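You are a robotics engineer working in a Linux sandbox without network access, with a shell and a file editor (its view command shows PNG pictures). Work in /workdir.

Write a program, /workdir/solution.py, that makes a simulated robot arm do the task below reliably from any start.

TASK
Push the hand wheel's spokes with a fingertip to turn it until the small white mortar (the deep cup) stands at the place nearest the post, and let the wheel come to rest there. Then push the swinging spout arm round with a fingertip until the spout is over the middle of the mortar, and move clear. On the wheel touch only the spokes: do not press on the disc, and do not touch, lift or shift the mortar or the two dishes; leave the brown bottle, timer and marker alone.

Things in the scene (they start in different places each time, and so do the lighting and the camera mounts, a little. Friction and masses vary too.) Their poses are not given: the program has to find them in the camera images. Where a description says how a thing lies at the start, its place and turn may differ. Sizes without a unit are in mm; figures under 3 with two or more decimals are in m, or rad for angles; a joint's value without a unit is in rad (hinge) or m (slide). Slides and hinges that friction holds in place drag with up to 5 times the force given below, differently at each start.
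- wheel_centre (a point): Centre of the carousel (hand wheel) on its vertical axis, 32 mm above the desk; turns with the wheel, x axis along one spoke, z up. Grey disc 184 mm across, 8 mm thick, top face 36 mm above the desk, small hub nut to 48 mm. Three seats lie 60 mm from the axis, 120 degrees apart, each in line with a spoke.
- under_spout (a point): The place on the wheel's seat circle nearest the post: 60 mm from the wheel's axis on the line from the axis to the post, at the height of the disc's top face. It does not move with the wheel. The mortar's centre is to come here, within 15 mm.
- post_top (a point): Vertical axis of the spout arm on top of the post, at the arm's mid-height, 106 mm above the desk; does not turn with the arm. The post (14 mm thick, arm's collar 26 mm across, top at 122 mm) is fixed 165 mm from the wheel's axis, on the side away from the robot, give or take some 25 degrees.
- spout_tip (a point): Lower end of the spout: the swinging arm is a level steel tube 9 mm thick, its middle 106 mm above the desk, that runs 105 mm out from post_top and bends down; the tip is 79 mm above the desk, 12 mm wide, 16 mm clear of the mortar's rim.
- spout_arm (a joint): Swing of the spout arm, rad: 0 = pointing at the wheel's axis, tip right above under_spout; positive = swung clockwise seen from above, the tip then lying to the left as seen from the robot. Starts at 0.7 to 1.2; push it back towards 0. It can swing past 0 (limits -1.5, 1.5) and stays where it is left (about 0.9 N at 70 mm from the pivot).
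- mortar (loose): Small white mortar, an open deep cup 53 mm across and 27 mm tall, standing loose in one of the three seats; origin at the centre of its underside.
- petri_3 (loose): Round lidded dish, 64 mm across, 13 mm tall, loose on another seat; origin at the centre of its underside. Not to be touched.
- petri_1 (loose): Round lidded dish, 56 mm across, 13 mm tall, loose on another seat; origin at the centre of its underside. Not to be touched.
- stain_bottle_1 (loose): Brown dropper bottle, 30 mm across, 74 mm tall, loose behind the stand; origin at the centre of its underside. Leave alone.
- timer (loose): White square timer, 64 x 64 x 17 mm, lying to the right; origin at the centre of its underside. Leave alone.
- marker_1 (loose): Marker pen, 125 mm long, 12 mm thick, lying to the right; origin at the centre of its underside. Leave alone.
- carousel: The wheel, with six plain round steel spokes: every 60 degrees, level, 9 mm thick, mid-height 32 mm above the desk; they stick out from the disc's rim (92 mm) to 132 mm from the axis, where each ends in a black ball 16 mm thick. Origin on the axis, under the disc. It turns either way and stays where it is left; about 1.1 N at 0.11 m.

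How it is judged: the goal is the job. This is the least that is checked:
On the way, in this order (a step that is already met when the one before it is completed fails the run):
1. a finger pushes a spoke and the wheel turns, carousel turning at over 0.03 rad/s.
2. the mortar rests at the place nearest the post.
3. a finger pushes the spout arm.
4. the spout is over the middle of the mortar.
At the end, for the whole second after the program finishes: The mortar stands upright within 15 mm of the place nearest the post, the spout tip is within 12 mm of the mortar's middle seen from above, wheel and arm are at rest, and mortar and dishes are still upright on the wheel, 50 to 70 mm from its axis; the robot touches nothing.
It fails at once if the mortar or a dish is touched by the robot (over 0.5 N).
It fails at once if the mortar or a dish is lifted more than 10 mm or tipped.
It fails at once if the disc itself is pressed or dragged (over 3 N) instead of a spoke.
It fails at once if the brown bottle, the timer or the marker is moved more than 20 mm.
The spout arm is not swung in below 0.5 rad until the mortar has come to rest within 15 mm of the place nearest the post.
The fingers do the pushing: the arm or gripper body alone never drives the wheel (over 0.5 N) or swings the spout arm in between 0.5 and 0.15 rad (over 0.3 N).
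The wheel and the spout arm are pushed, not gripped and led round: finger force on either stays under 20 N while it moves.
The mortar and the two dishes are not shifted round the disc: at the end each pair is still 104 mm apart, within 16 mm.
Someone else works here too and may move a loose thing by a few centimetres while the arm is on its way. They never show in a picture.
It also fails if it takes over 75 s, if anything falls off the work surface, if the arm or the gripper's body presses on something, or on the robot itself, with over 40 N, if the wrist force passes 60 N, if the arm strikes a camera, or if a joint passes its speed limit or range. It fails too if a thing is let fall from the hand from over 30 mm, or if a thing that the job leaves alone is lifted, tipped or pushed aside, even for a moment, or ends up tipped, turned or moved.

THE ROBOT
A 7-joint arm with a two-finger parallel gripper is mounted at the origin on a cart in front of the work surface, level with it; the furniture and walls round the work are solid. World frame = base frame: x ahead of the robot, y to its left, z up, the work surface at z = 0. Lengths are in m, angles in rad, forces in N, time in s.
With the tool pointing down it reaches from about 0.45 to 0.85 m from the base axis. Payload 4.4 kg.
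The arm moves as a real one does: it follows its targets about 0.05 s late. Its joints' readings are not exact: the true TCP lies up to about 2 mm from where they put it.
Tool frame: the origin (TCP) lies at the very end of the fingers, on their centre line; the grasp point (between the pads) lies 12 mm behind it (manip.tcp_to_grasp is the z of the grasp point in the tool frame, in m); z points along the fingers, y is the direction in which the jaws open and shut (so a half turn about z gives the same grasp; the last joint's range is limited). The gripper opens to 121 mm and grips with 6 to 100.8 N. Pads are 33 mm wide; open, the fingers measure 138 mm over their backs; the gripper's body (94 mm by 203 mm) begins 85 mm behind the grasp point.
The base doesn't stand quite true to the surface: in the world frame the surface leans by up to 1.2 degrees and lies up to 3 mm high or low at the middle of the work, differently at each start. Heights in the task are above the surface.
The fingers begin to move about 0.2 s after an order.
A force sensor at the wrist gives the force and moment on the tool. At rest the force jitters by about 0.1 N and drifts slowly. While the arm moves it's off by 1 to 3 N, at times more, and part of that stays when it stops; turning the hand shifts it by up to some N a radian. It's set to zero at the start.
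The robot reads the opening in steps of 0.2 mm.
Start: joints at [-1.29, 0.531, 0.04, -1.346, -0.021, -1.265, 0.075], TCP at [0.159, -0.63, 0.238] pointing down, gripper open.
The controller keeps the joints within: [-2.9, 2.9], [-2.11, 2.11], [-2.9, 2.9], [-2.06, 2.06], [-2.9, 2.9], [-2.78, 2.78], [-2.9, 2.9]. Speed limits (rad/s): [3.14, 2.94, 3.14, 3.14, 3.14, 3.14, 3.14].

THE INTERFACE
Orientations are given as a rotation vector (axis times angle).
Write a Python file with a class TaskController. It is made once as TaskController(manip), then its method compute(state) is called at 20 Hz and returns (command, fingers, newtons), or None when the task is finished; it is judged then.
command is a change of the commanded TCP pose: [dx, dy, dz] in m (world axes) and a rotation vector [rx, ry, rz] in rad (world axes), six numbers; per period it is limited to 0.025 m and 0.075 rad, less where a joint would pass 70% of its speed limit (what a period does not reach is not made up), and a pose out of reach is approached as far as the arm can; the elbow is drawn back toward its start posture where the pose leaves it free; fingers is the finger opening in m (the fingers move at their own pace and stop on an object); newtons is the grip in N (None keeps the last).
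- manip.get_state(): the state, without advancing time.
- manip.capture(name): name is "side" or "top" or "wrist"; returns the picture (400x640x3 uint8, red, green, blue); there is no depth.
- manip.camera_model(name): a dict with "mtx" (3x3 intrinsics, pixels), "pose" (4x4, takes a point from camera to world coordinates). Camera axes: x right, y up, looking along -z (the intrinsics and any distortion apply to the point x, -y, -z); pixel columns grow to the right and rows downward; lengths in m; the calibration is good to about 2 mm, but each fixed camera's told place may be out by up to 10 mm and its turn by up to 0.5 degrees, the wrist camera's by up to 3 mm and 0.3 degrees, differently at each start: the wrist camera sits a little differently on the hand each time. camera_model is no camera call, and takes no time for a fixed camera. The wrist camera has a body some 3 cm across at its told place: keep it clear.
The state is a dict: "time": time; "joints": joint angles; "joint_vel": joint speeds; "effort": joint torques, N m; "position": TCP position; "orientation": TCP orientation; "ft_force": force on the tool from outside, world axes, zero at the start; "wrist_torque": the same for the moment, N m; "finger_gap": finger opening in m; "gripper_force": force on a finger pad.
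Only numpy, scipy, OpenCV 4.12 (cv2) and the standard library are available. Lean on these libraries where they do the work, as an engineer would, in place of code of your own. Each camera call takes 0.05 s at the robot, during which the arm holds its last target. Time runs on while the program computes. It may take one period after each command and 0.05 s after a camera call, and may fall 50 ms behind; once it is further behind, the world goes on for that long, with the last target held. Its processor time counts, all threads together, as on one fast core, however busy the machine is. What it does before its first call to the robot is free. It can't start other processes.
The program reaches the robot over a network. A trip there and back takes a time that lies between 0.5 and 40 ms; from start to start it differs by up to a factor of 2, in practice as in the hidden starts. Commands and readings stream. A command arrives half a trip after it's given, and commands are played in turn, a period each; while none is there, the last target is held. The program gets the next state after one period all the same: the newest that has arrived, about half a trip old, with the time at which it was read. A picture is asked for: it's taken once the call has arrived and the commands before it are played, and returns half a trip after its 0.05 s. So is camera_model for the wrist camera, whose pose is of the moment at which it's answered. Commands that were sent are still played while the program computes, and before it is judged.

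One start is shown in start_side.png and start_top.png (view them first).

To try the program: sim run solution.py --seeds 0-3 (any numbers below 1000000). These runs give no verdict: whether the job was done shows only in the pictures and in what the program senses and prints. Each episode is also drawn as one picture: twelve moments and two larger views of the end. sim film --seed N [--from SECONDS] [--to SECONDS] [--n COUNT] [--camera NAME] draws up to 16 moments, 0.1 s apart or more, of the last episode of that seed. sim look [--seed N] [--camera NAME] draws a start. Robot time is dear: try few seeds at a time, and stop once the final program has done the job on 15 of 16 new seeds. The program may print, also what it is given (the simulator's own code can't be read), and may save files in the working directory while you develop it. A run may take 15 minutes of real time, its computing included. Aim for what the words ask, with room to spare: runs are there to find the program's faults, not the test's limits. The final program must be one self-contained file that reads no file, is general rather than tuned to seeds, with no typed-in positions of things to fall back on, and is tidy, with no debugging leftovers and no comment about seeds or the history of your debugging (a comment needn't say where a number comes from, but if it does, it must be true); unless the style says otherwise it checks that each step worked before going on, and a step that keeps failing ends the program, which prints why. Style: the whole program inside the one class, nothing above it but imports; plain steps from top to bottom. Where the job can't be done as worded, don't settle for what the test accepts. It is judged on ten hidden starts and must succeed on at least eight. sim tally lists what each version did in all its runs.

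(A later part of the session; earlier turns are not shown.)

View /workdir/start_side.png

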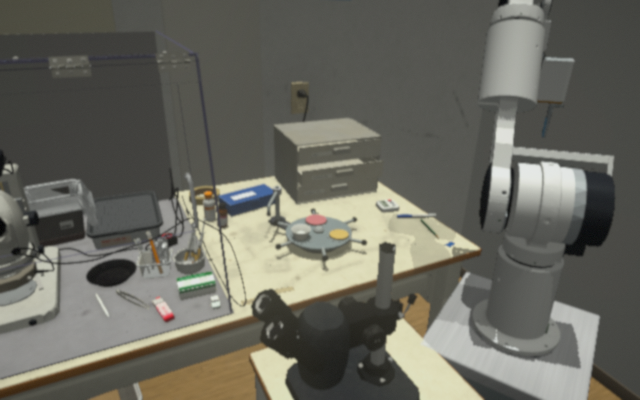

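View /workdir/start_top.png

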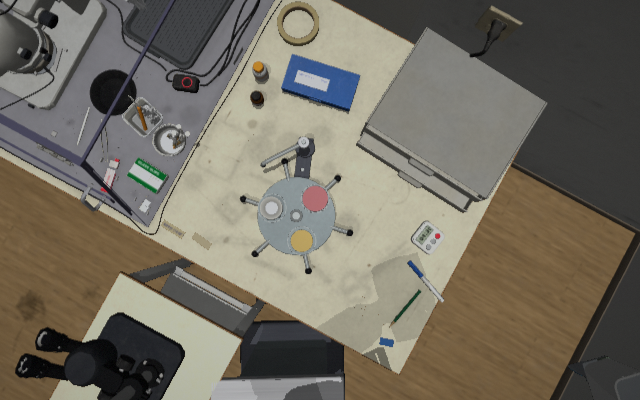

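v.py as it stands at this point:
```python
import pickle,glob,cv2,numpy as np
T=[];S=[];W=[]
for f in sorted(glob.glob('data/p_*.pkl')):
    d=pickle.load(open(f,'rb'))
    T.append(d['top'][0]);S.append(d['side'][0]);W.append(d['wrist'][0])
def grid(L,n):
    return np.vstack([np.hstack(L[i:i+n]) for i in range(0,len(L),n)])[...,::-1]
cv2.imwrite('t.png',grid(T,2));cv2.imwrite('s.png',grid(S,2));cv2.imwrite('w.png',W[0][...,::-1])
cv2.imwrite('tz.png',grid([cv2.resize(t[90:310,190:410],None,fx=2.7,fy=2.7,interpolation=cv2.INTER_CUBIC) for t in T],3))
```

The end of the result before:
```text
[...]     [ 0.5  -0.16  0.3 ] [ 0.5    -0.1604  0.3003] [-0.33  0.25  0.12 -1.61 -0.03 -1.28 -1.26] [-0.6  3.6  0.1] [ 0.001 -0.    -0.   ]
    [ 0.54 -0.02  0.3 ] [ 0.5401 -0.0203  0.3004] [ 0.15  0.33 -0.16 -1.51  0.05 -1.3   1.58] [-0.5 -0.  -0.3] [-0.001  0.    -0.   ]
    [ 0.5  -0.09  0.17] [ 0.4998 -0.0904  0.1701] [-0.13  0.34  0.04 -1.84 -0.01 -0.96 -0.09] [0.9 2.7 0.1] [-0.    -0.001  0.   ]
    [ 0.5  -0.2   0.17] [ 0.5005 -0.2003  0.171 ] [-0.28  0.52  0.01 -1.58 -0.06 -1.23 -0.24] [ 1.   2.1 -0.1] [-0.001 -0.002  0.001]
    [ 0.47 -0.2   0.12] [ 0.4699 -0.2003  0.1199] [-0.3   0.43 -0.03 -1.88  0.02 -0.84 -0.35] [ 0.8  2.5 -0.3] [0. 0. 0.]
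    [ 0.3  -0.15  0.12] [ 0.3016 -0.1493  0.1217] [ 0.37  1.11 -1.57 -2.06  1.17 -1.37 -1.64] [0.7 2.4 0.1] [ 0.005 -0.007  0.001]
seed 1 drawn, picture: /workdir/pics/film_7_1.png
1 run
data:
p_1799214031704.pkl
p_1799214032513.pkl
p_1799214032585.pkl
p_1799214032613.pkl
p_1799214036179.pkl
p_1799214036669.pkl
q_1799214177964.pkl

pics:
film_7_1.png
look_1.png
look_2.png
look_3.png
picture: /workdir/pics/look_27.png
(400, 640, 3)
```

```bash
cd /workdir; cat > v.py <<'E'
import pickle,glob,cv2,numpy as np
log,pics=pickle.load(open(sorted(glob.glob('data/q_*.pkl'))[-1],'rb'))
def grid(L,n):
    return np.vstack([np.hstack(L[i:i+n]) for i in range(0,len(L),n)])[...,::-1]
cv2.imwrite('w.png',grid([p['wrist'][0] for p in pics[1:7]],2))
cv2.imwrite('s.png',grid([p['side'][0] for p in pics[2:8]],2))
cv2.imwrite('t.png',grid([cv2.imread('pics/look_%d.png'%i)[40:320,150:470,::-1] for i in range(4,28)],6))
E
python3 v.py
```

View /workdir/w.png

View /workdir/s.png

View /workdir/t.png

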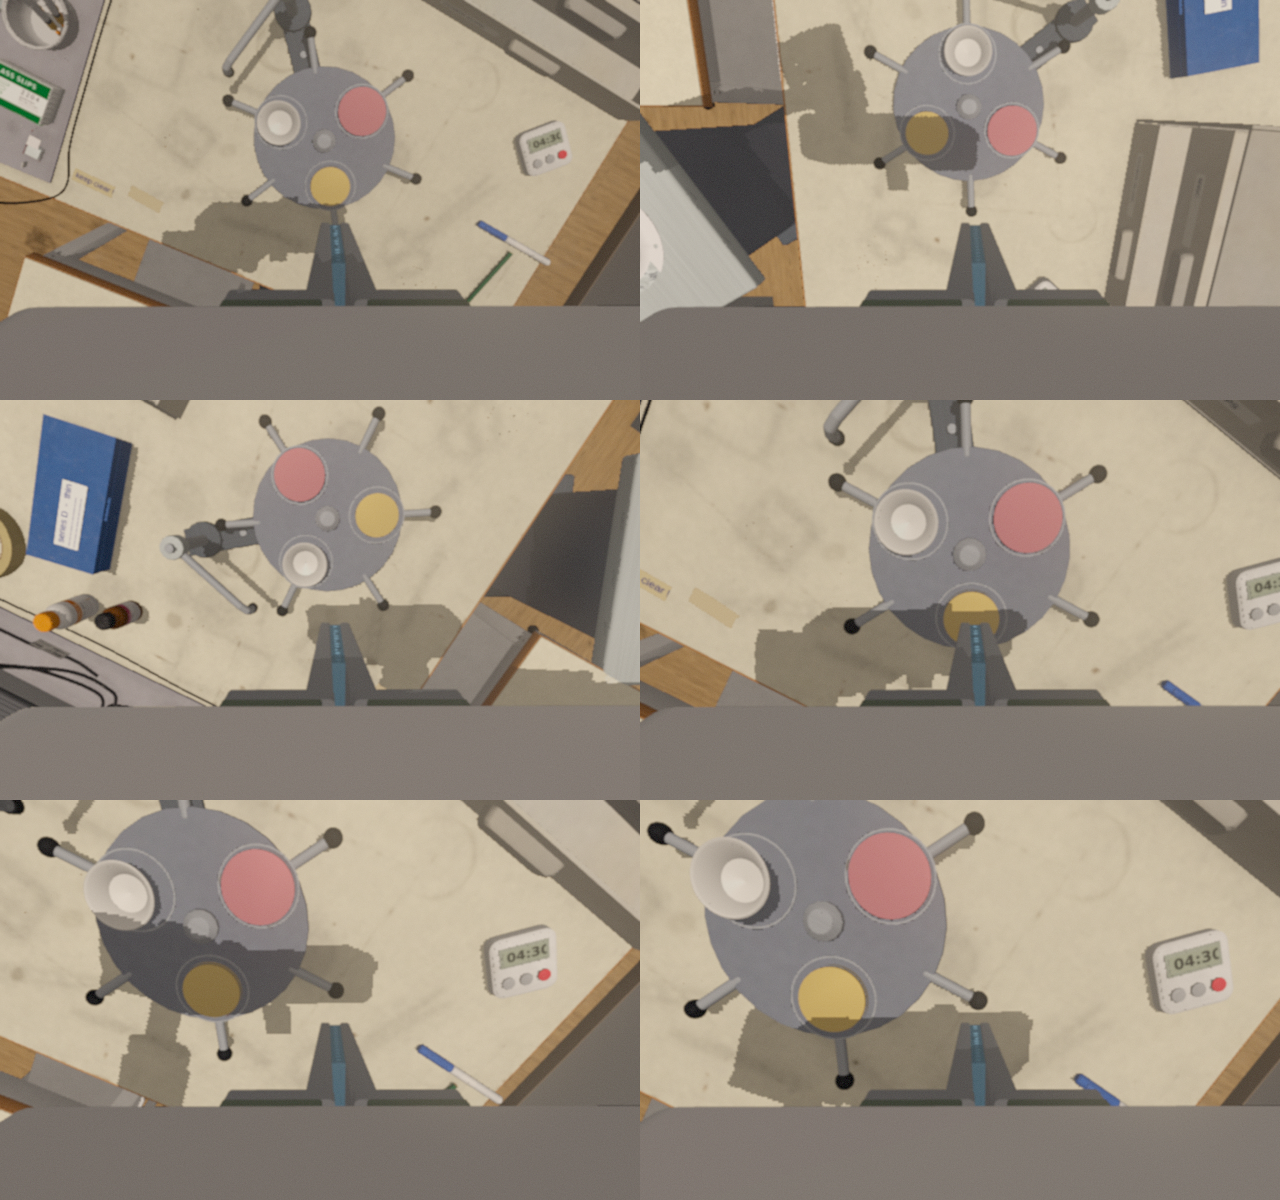

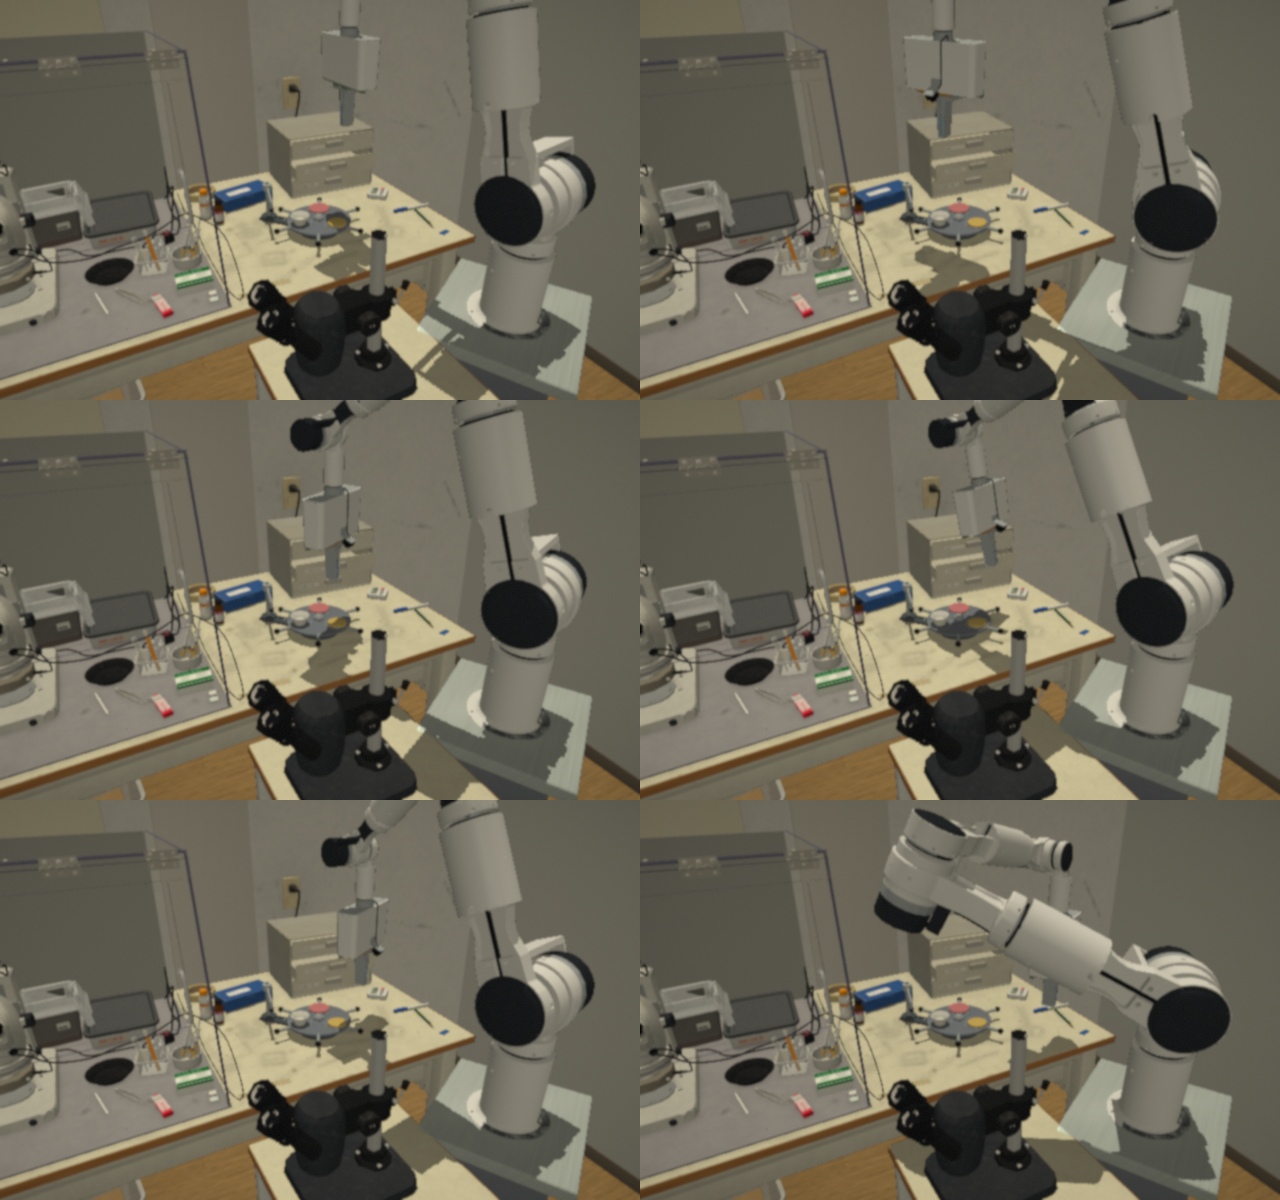

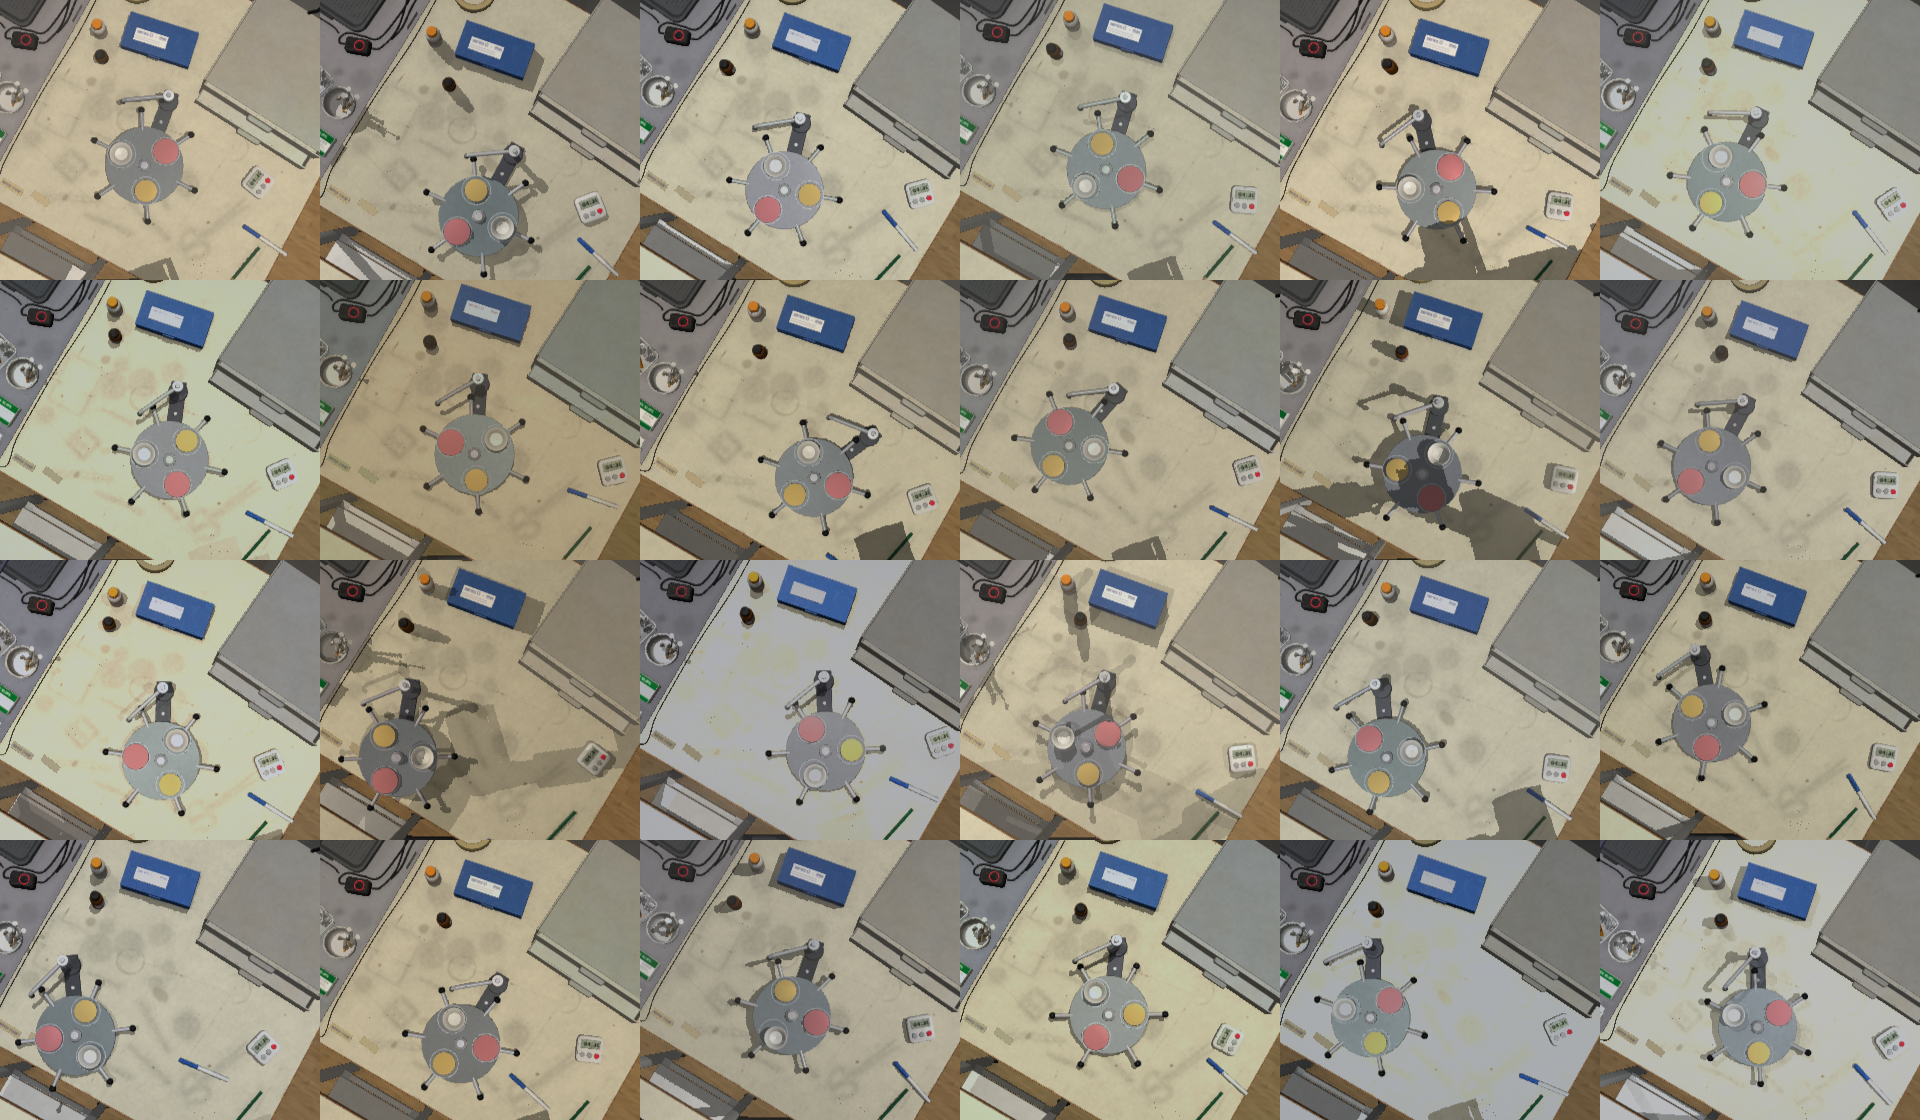

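```bash
cd /workdir; cat > k.py <<'E'
import pickle,glob,cv2,numpy as np
from scipy.spatial.transform import Rotation as R
from scipy.optimize import least_squares
log,pics=pickle.load(open(sorted(glob.glob('data/q_*.pkl'))[-1],'rb'))
Q=np.array([s['joints'] for s in log])[::4];P=np.array([s['position'] for s in log])[::4];O=R.from_rotvec([s['orientation'] for s in log[::4]])
def fk(q,x,sg):
    r=R.identity(len(q));p=np.zeros((len(q),3))
    for i,a in enumerate('zyzyzyz'):
        p=p+r.apply(x[3*i:3*i+3]); r=r*R.from_euler(a,sg[i]*q[:,i])
    return p+r.apply(x[21:24]),r
import itertools
best=[]
for sg in itertools.product([1],[1],[1,-1],[-1],[1,-1],[-1],[1,-1]):
    p,r=fk(Q,np.zeros(24),sg); e=(r.inv()*O); best.append((np.std(e.as_quat(canonical=True),0).sum(),sg,e[0].as_rotvec()))
best.sort(key=lambda b:b[0]);print(best[:2]);sg=best[0][1]
idx=[5,9,10,11,15,16,17,23,4]
def X(v):
    x=np.zeros(24);x[idx]=v;return x
s=least_squares(lambda v:np.r_[(fk(Q,X(v),sg)[0]-P).ravel(),1e-4*v],np.zeros(9));print(X(s.x).reshape(8,3).round(4),np.abs(s.fun).max())
for p in pics[:4]:
    T=np.eye(4);T[:3,:3]=R.from_rotvec(p['st']['orientation']).as_matrix();T[:3,3]=p['st']['position']
    print((np.linalg.inv(T)@p['wrist'][1]['pose']).round(4))
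cv2.imwrite('a.png',cv2.resize(pics[2]['wrist'][0][200:320,260:420,::-1],None,fx=6,fy=6,interpolation=cv2.INTER_CUBIC))
cv2.imwrite('b.png',cv2.resize(pics[3]['wrist'][0][0:260,130:460,::-1],None,fx=4,fy=4,interpolation=cv2.INTER_CUBIC))
cv2.imwrite('c.png',np.hstack([cv2.resize(pics[0][n][0][...,::-1],None,fx=1.5,fy=1.5,interpolation=cv2.INTER_CUBIC) for n in('top','side')]))
E
python3 k.py
```

View /workdir/a.png

View /workdir/b.png

View /workdir/c.png

```text
[(np.float64(0.688990214881417), (1, 1, 1, -1, 1, -1, 1), array([-3.51767206e-16, -1.07071432e-15,  3.14159265e+00])), (np.float64(1.1282364977964512), (1, 1, -1, -1, -1, -1, -1), array([ 1.02728290e-16, -3.98493931e-04, -3.07326006e+00]))]
[[ 0.      0.      0.    ]
 [ 0.      0.0827  0.287 ]
 [ 0.      0.      0.    ]
 [ 0.     -0.0703  0.521 ]
 [ 0.      0.      0.    ]
 [ 0.     -0.0504  0.4001]
 [ 0.      0.      0.    ]
 [ 0.      0.      0.3758]] 5.20969996300674e-05
[[ 9.000e-04  9.697e-01  2.445e-01  8.130e-02]
 [ 1.000e+00 -7.000e-04 -8.000e-04 -7.800e-03]
 [-6.000e-04  2.445e-01 -9.697e-01 -2.110e-01]
 [ 0.000e+00  0.000e+00  0.000e+00  1.000e+00]]
[[ 1.000e-03  9.696e-01  2.446e-01  8.140e-02]
 [ 1.000e+00 -8.000e-04 -8.000e-04 -7.900e-03]
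 [-5.000e-04  2.446e-01 -9.696e-01 -2.109e-01]
 [ 0.000e+00  0.000e+00  0.000e+00  1.000e+00]]
[[ 8.000e-04  9.696e-01  2.446e-01  8.130e-02]
 [ 1.000e+00 -6.000e-04 -8.000e-04 -7.800e-03]
 [-6.000e-04  2.446e-01 -9.696e-01 -2.110e-01]
 [ 0.000e+00  0.000e+00  0.000e+00  1.000e+00]]
[[ 1.100e-03  9.696e-01  2.446e-01  8.130e-02]
 [ 1.000e+00 -8.000e-04 -1.000e-03 -7.700e-03]
 [-8.000e-04  2.446e-01 -9.696e-01 -2.110e-01]
 [ 0.000e+00  0.000e+00  0.000e+00  1.000e+00]]
```

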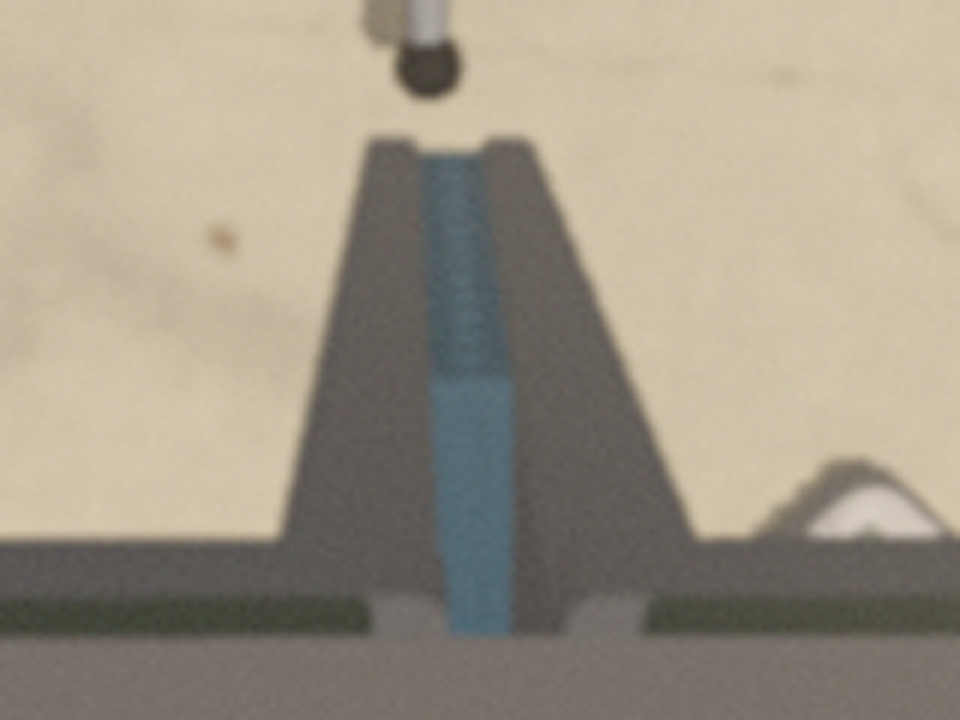

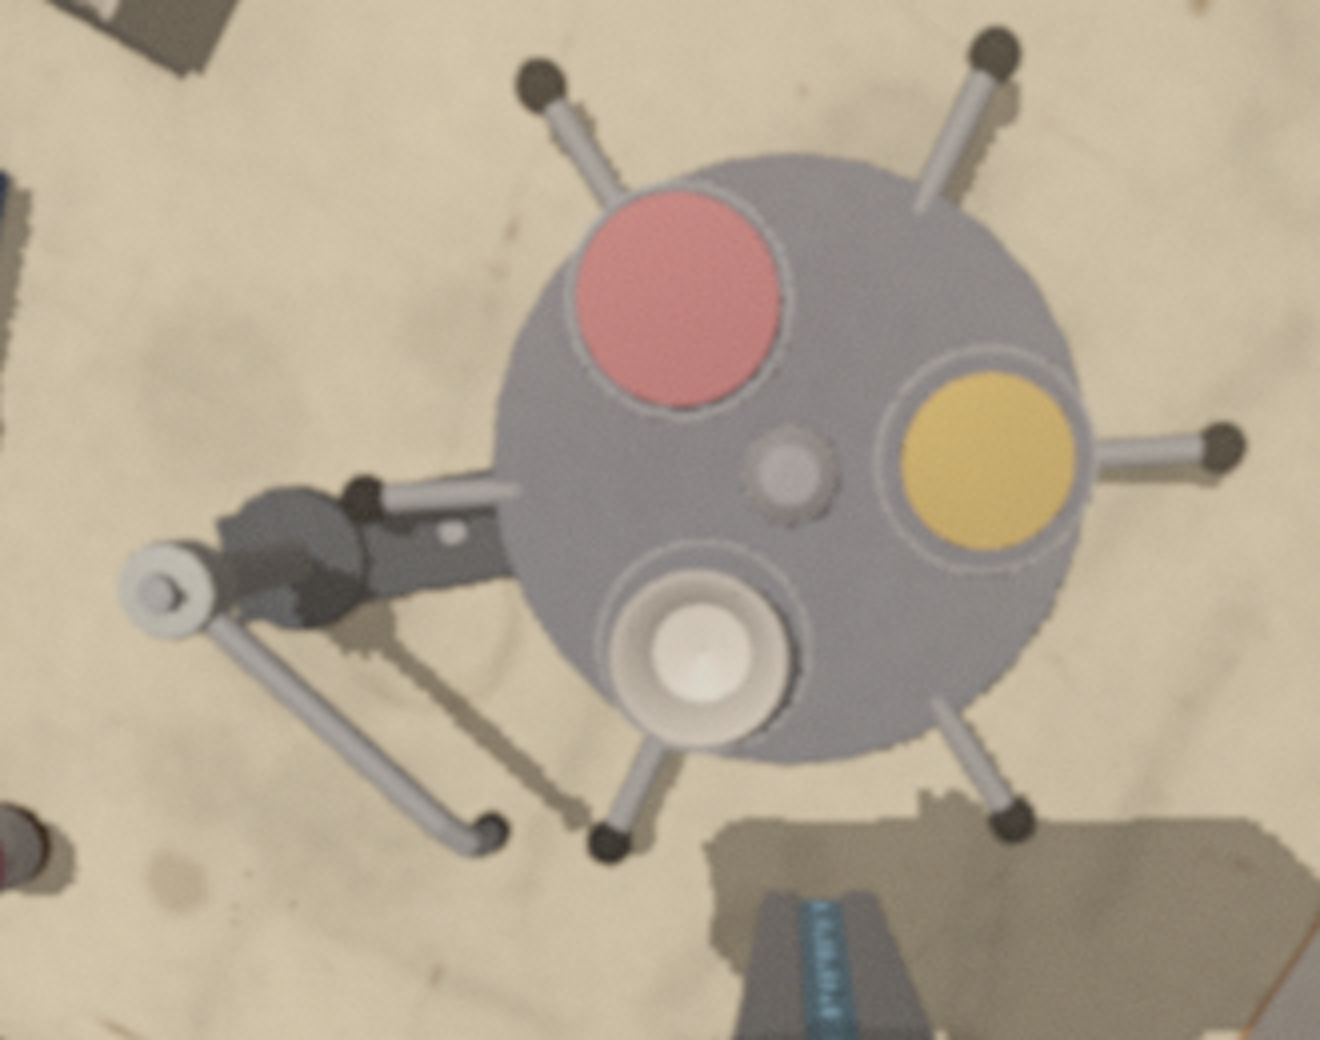

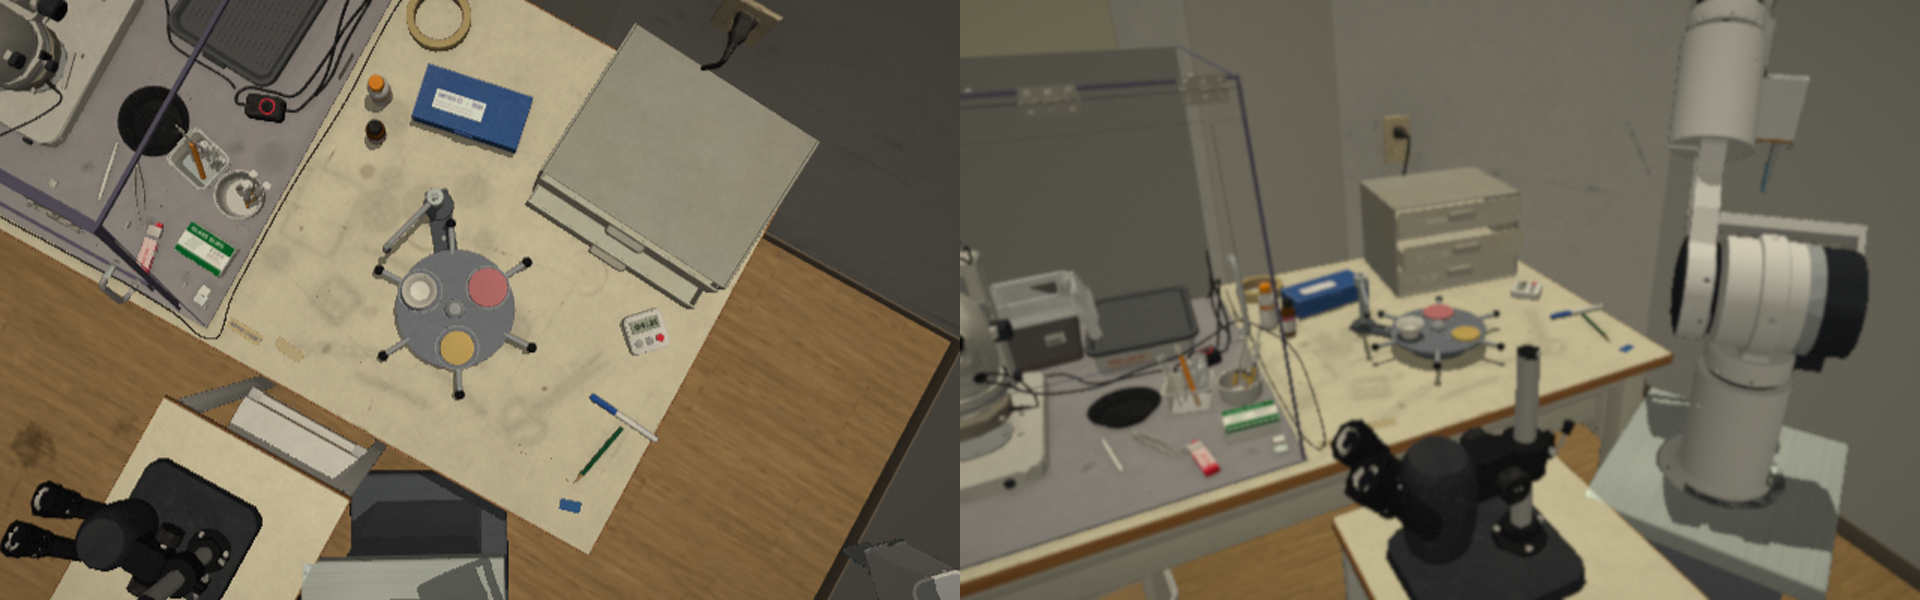

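```bash
cd /workdir; cat > k2.py <<'E'
import pickle,glob,cv2,numpy as np
from scipy.spatial.transform import Rotation as R
from scipy.optimize import least_squares
log,pics=pickle.load(open(sorted(glob.glob('data/q_*.pkl'))[0],'rb'))
def ray(c,uv):
    d=np.linalg.inv(c['mtx'])@[uv[0],uv[1],1]; d=c['pose'][:3,:3]@(d*[1,-1,-1]); return c['pose'][:3,3],d/np.linalg.norm(d)
def tri(rs):
    A=sum(np.eye(3)-np.outer(d,d) for o,d in rs); b=sum((np.eye(3)-np.outer(d,d))@o for o,d in rs); return np.linalg.solve(A,b)
p=pics[0]
for n,t,s in [('dr top FL',(540,171),(1392,210)),('dr top FR',(722,288),(1521,193)),('open FL',(527,203),(1398,243)),('open FR',(692,306),(1520,222)),('enc top',(97,228),(1238,77)),('enc bot',(207,325),(1303,460)),('hub',(455,309),(1439,325)),('scope',(150,590),(1527,350))]:
    print(n,tri([ray(p['top'][1],np.array(t)/1.5),ray(p['side'][1],(np.array(s)-[960,0])/1.5)]).round(3))
for t in [(207,325),(390,10),(590,553),(625,245),(608,262)]:
    o,d=ray(p['top'][1],np.array(t)/1.5)
    print(t,[(o+d*(z-o[2])/d[2]).round(3) for z in (0,.1)])
# reach
for z in(0.02,0.1):
  for rr in (0.38,0.40,0.42,0.44,0.46,0.48,0.5):
    def f(q):
        r=R.from_euler('z',q[0]);p=r.apply([0,.0827,.287]);r=r*R.from_euler('y',q[1])*R.from_euler('z',0.04);p=p+r.apply([0,-.0703,.521]);r=r*R.from_euler('y',-q[2]);p=p+r.apply([0,-.0504,.4001]);return p-[rr,0,z+.3758]
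    print(z,rr,least_squares(f,[0,.4,-1.8]).x.round(2))
E
python3 k2.py
```

```text
dr top FL [ 0.72  -0.203  0.203]
dr top FR [ 0.553 -0.447  0.205]
open FL [ 0.687 -0.185  0.144]
open FR [ 0.532 -0.417  0.151]
enc top [0.625 0.251 0.526]
enc bot [0.514 0.309 0.007]
hub [ 0.531 -0.081  0.048]
scope [0.189 0.295 0.289]
(207, 325) [array([0.515, 0.313, 0.   ]), array([0.518, 0.281, 0.1  ])]
(390, 10) [array([1.007, 0.016, 0.   ]), array([0.974, 0.006, 0.1  ])]
(590, 553) [array([ 0.145, -0.283,  0.   ]), array([ 0.175, -0.272,  0.1  ])]
(625, 245) [array([ 0.629, -0.348,  0.   ]), array([ 0.623, -0.332,  0.1  ])]
(608, 262) [array([ 0.602, -0.32 ,  0.   ]), array([ 0.599, -0.307,  0.1  ])]
0.02 0.38 [ 0.07  0.42 -2.3 ]
0.02 0.4 [ 0.06  0.44 -2.25]
0.02 0.42 [ 0.06  0.46 -2.2 ]
0.02 0.44 [ 0.06  0.48 -2.15]
0.02 0.46 [ 0.05  0.51 -2.1 ]
0.02 0.48 [ 0.05  0.53 -2.05]
0.02 0.5 [ 0.05  0.55 -2.  ]
0.1 0.38 [ 0.07  0.25 -2.23]
0.1 0.4 [ 0.06  0.28 -2.18]
0.1 0.42 [ 0.06  0.31 -2.14]
0.1 0.44 [ 0.05  0.34 -2.09]
0.1 0.46 [ 0.05  0.37 -2.04]
0.1 0.48 [ 0.05  0.39 -1.99]
0.1 0.5 [ 0.05  0.42 -1.94]
```

```bash
cd /workdir; mkdir -p looks; time (for i in $(seq 10 109); do f=$(sim look --seed $i --camera top | sed 's/picture: //'); mv $f looks/$i.png; done); rm -f pics/look_*; sim tally
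cat > vis.py <<'E'
import numpy as np, cv2
def flat(img,cam,z,c,half,res):
    n=int(round(half/res))
    plane=np.array([[res,0,c[0]-n*res],[0,res,c[1]-n*res],[0,0,z],[0,0,1]])
    H=cam['mtx']@np.diag([1,-1,-1])@np.linalg.inv(cam['pose'])[:3]@plane
    return cv2.warpPerspective(img,H,(2*n+1,2*n+1),flags=cv2.INTER_CUBIC|cv2.WARP_INVERSE_MAP,borderMode=cv2.BORDER_REPLICATE)
def edges(v):
    g=cv2.GaussianBlur(np.log(v.astype(np.float32)+10),(0,0),0.8)
    d=(cv2.Sobel(g,-1,1,0)+1j*cv2.Sobel(g,-1,0,1))/8
    m=(np.abs(d)**2).sum(2)
    return (d**2).sum(2)/(cv2.dilate(m,np.ones((5,5)))+0.02**2)
def ring(e,r,s=1.0):
    n=int(r+3*s+1); y,x=np.mgrid[-n:n+1,-n:n+1]; w=np.exp(-0.5*((np.hypot(x,y)-r)/s)**2); w/=w.sum(); a=2*np.arctan2(y,x)
    return cv2.filter2D(e.real.astype(np.float32),-1,w*np.cos(a))+cv2.filter2D(e.imag.astype(np.float32),-1,w*np.sin(a))
E
cat > dist.py <<'E'
import pickle,glob,cv2,numpy as np
from vis import *
log,pics=pickle.load(open(sorted(glob.glob('data/q_*.pkl'))[0],'rb'))
ref,cam=pics[0]['top']
sift=cv2.SIFT_create(contrastThreshold=0.02)
mask=np.zeros((400,640),np.uint8); mask[:,:]=255; mask[250:,:330]=0; mask[70:290,200:380]=0
k0,d0=sift.detectAndCompute(cv2.cvtColor(ref,cv2.COLOR_RGB2GRAY),mask)
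out={}
for i in range(10,110):
    im=cv2.imread(f'looks/{i}.png')[...,::-1].copy()
    k,d=sift.detectAndCompute(cv2.cvtColor(im,cv2.COLOR_RGB2GRAY),None)
    m=[a for a,b in cv2.BFMatcher().knnMatch(d0,d,k=2) if a.distance<.75*b.distance]
    H,inl=cv2.findHomography(np.float32([k0[a.queryIdx].pt for a in m]),np.float32([k[a.trainIdx].pt for a in m]),cv2.RANSAC,1.5)
    c={'mtx':H@cam['mtx'],'pose':cam['pose']}
    v=flat(im,c,.036,(.55,0),.4,.002); s=ring(edges(v),46)
    y,x=np.unravel_index(s.argmax(),s.shape); s2=s.copy(); cv2.circle(s2,(int(x),int(y)),12,0,-1)
    w=np.array([.55+(x-200)*.002,(y-200)*.002])
    v=flat(im,c,.116,w,.2,.001); p=ring(edges(v),13,1.5)
    yy,xx=np.mgrid[-200:201,-200:201]; ok=(abs(np.hypot(xx,yy)-165)<7)&(abs(np.arctan2(yy,xx)+.3)<.9)
    j=np.argmax(p*ok); pd=np.arctan2(yy.flat[j],xx.flat[j])
    out[i]=(im,c,w,pd)
    print(i,inl.sum(),w.round(3),s.max().round(2),s2.max().round(2),np.degrees(pd).round(),p.flat[j].round(2))
pickle.dump(out,open('data/dist.pkl','wb'))
W=np.array([o[2] for o in out.values()]);PD=np.array([o[3] for o in out.values()]);P=W+.165*np.c_[np.cos(PD),np.sin(PD)]
U=np.array([[.831,-.556],[.556,.831]])
for n,a in dict(D=np.hypot(*W.T),u=W@U[0],v=W@U[1],pd=np.degrees(PD),rel=np.degrees(PD-np.arctan2(W[:,1],W[:,0])),pv=P@U[1],pu=P@U[0]).items(): print(n,np.percentile(a,[0,3,25,50,75,97,100]).round(3))
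E
python3 dist.py
```

```text
version 1, probe.py: 6 runs, on seeds 0-5; peak wrist force 0 N, highest fall 0 mm, largest shift of a thing to be left alone 0 mm
version 2, probe2.py: 1 runs, on seeds 1; peak wrist force 4 N, highest fall 0 mm, largest shift of a thing to be left alone 0 mm
The program as it stands hasn't run.
10 143 [ 0.548 -0.066] 0.36 0.17 -22.0 0.33
11 117 [ 0.456 -0.076] 0.29 0.14 -28.0 0.41
12 157 [ 0.49  -0.056] 0.33 0.15 -12.0 0.35
13 158 [ 0.526 -0.042] 0.33 0.17 -17.0 0.33
14 105 [ 0.516 -0.074] 0.31 0.15 11.0 0.32
15 97 [0.514 0.   ] 0.38 0.15 -25.0 0.39
16 117 [ 0.508 -0.098] 0.33 0.15 -7.0 0.32
17 192 [ 0.518 -0.068] 0.34 0.16 -4.0 0.35
18 121 [ 0.478 -0.104] 0.36 0.16 -53.0 0.39
19 117 [0.558 0.032] 0.38 0.17 -41.0 0.35
20 84 [ 0.484 -0.054] 0.32 0.18 -15.0 0.44
21 174 [0.518 0.016] 0.33 0.14 -26.0 0.37
22 117 [ 0.486 -0.082] 0.32 0.15 -1.0 0.39
23 98 [0.464 0.086] 0.32 0.14 -8.0 0.4
24 167 [ 0.48 -0.13] 0.35 0.15 1.0 0.39
25 111 [ 0.492 -0.02 ] 0.28 0.18 -15.0 0.36
26 108 [0.484 0.036] 0.33 0.17 6.0 0.34
27 148 [0.54  0.016] 0.33 0.14 11.0 0.3
28 108 [0.484 0.092] 0.31 0.15 4.0 0.31
29 190 [ 0.48  -0.034] 0.39 0.14 -31.0 0.42
30 97 [ 0.508 -0.068] 0.32 0.15 -16.0 0.35
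31 99 [ 0.53 -0.07] 0.31 0.14 -6.0 0.3
32 106 [0.526 0.068] 0.34 0.18 -1.0 0.23
33 105 [ 0.524 -0.066] 0.29 0.18 1.0 0.3
34 173 [0.484 0.036] 0.35 0.16 -13.0 0.4
35 135 [0.546 0.038] 0.33 0.14 6.0 0.3
36 97 [ 0.496 -0.07 ] 0.32 0.18 -25.0 0.29
37 124 [0.53  0.048] 0.33 0.14 -4.0 0.31
38 96 [0.534 0.028] 0.32 0.15 13.0 0.24
39 133 [ 0.532 -0.004] 0.32 0.14 -3.0 0.32
40 104 [0.506 0.042] 0.33 0.15 -31.0 0.43
41 121 [ 0.522 -0.068] 0.35 0.15 18.0 0.34
42 90 [0.502 0.056] 0.31 0.15 -8.0 0.35
43 142 [ 0.524 -0.088] 0.34 0.17 13.0 0.37
44 186 [ 0.49 -0.02] 0.36 0.17 -15.0 0.12
45 113 [0.542 0.03 ] 0.33 0.17 -4.0 0.34
46 107 [ 0.478 -0.094] 0.3 0.17 -3.0 0.33
47 119 [0.544 0.022] 0.32 0.14 2.0 0.34
48 153 [ 0.494 -0.032] 0.31 0.14 -8.0 0.36
49 144 [0.548 0.   ] 0.35 0.15 -1.0 0.35
50 135 [ 0.502 -0.012] 0.31 0.15 30.0 0.37
51 113 [ 0.546 -0.112] 0.34 0.16 -4.0 0.3
52 119 [ 0.466 -0.094] 0.32 0.16 -9.0 0.42
53 152 [0.518 0.026] 0.37 0.15 21.0 0.36
54 103 [0.542 0.074] 0.35 0.14 -2.0 0.3
55 123 [0.526 0.064] 0.35 0.15 -21.0 0.32
56 166 [ 0.554 -0.086] 0.33 0.14 9.0 0.36
57 105 [0.482 0.05 ] 0.33 0.14 5.0 0.34
58 146 [0.53 0.1 ] 0.34 0.15 -8.0 0.33
59 105 [ 0.528 -0.06 ] 0.36 0.14 -26.0 0.31
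60 123 [ 0.506 -0.02 ] 0.29 0.15 23.0 0.38
61 147 [ 0.484 -0.012] 0.32 0.16 9.0 0.3
62 111 [ 0.474 -0.11 ] 0.31 0.15 -16.0 0.39
63 149 [ 0.526 -0.006] 0.34 0.15 15.0 0.36
64 119 [0.554 0.01 ] 0.36 0.15 11.0 0.25
65 146 [0.542 0.012] 0.31 0.14 -25.0 0.37
66 137 [ 0.472 -0.076] 0.33 0.17 -29.0 0.42
67 145 [ 0.5   -0.078] 0.31 0.15 11.0 0.37
68 152 [0.536 0.038] 0.28 0.17 6.0 0.31
69 113 [ 0.47  -0.052] 0.31 0.16 17.0 0.34
70 105 [0.488 0.036] 0.35 0.15 15.0 0.34
71 114 [0.518 0.044] 0.39 0.15 13.0 0.27
72 136 [ 0.508 -0.072] 0.33 0.18 0.0 0.33
73 124 [ 0.53  -0.028] 0.26 0.15 27.0 0.27
74 95 [ 0.498 -0.096] 0.31 0.14 10.0 0.27
75 127 [ 0.512 -0.102] 0.3 0.18 -0.0 0.33
76 145 [0.54  0.014] 0.37 0.16 17.0 0.34
77 132 [ 0.546 -0.004] 0.31 0.15 14.0 0.3
78 177 [0.506 0.002] 0.42 0.14 24.0 0.27
79 118 [ 0.574 -0.004] 0.38 0.19 13.0 0.38
80 114 [ 0.498 -0.076] 0.35 0.15 -7.0 0.31
81 112 [0.492 0.004] 0.32 0.14 9.0 0.4
82 107 [ 0.496 -0.014] 0.31 0.15 1.0 0.28
83 169 [ 0.466 -0.018] 0.31 0.15 -20.0 0.4
84 167 [0.562 0.034] 0.34 0.15 27.0 0.3
85 181 [ 0.474 -0.024] 0.37 0.14 6.0 0.31
86 127 [ 0.488 -0.112] 0.36 0.16 10.0 0.37
87 148 [ 0.498 -0.02 ] 0.3 0.18 -7.0 0.4
88 158 [ 0.518 -0.026] 0.37 0.2 21.0 0.4
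89 131 [0.508 0.09 ] 0.37 0.18 -11.0 0.36
90 107 [0.546 0.096] 0.3 0.18 -9.0 0.28
91 136 [0.514 0.008] 0.34 0.15 -8.0 0.3
92 139 [ 0.528 -0.034] 0.31 0.14 -8.0 0.36
93 132 [0.548 0.004] 0.31 0.15 4.0 0.3
94 115 [0.516 0.066] 0.32 0.15 1.0 0.29
95 123 [0.536 0.06 ] 0.32 0.17 -9.0 0.23
96 98 [0.48 0.09] 0.31 0.15 -18.0 0.36
97 101 [0.5   0.012] 0.26 0.22 -0.0 0.2
98 110 [0.528 0.108] 0.31 0.16 -14.0 0.31
99 127 [ 0.486 -0.002] 0.33 0.15 2.0 0.39
100 112 [ 0.484 -0.078] 0.29 0.16 -29.0 0.38
101 144 [ 0.464 -0.132] 0.3 0.14 -1.0 0.39
102 153 [ 0.454 -0.124] 0.31 0.15 -39.0 0.45
103 124 [0.538 0.028] 0.29 0.14 8.0 0.32
104 143 [ 0.466 -0.11 ] 0.37 0.15 -42.0 0.45
105 111 [ 0.482 -0.026] 0.31 0.14 -8.0 0.33
106 81 [ 0.558 -0.068] 0.3 0.17 -14.0 0.28
107 99 [ 0.488 -0.006] 0.29 0.15 8.0 0.31
108 118 [0.544 0.008] 0.29 0.14 -25.0 0.41
109 144 [0.486 0.07 ] 0.32 0.15 10.0 0.32
D [0.462 0.472 0.49  0.514 0.535 0.561 0.574]
u [0.338 0.365 0.409 0.434 0.456 0.492 0.516]
v [0.148 0.167 0.226 0.267 0.316 0.363 0.383]
pd [-53.337 -39.202 -14.419  -2.547   8.968  24.332  29.529]
rel [-44.371 -28.809 -15.273  -0.646  10.055  24.839  30.898]
pv [0.124 0.205 0.301 0.354 0.417 0.45  0.485]
pu [0.481 0.494 0.538 0.574 0.599 0.636 0.659]

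real	3m21.004s
user	0m2.945s
sys	0m1.035s
```

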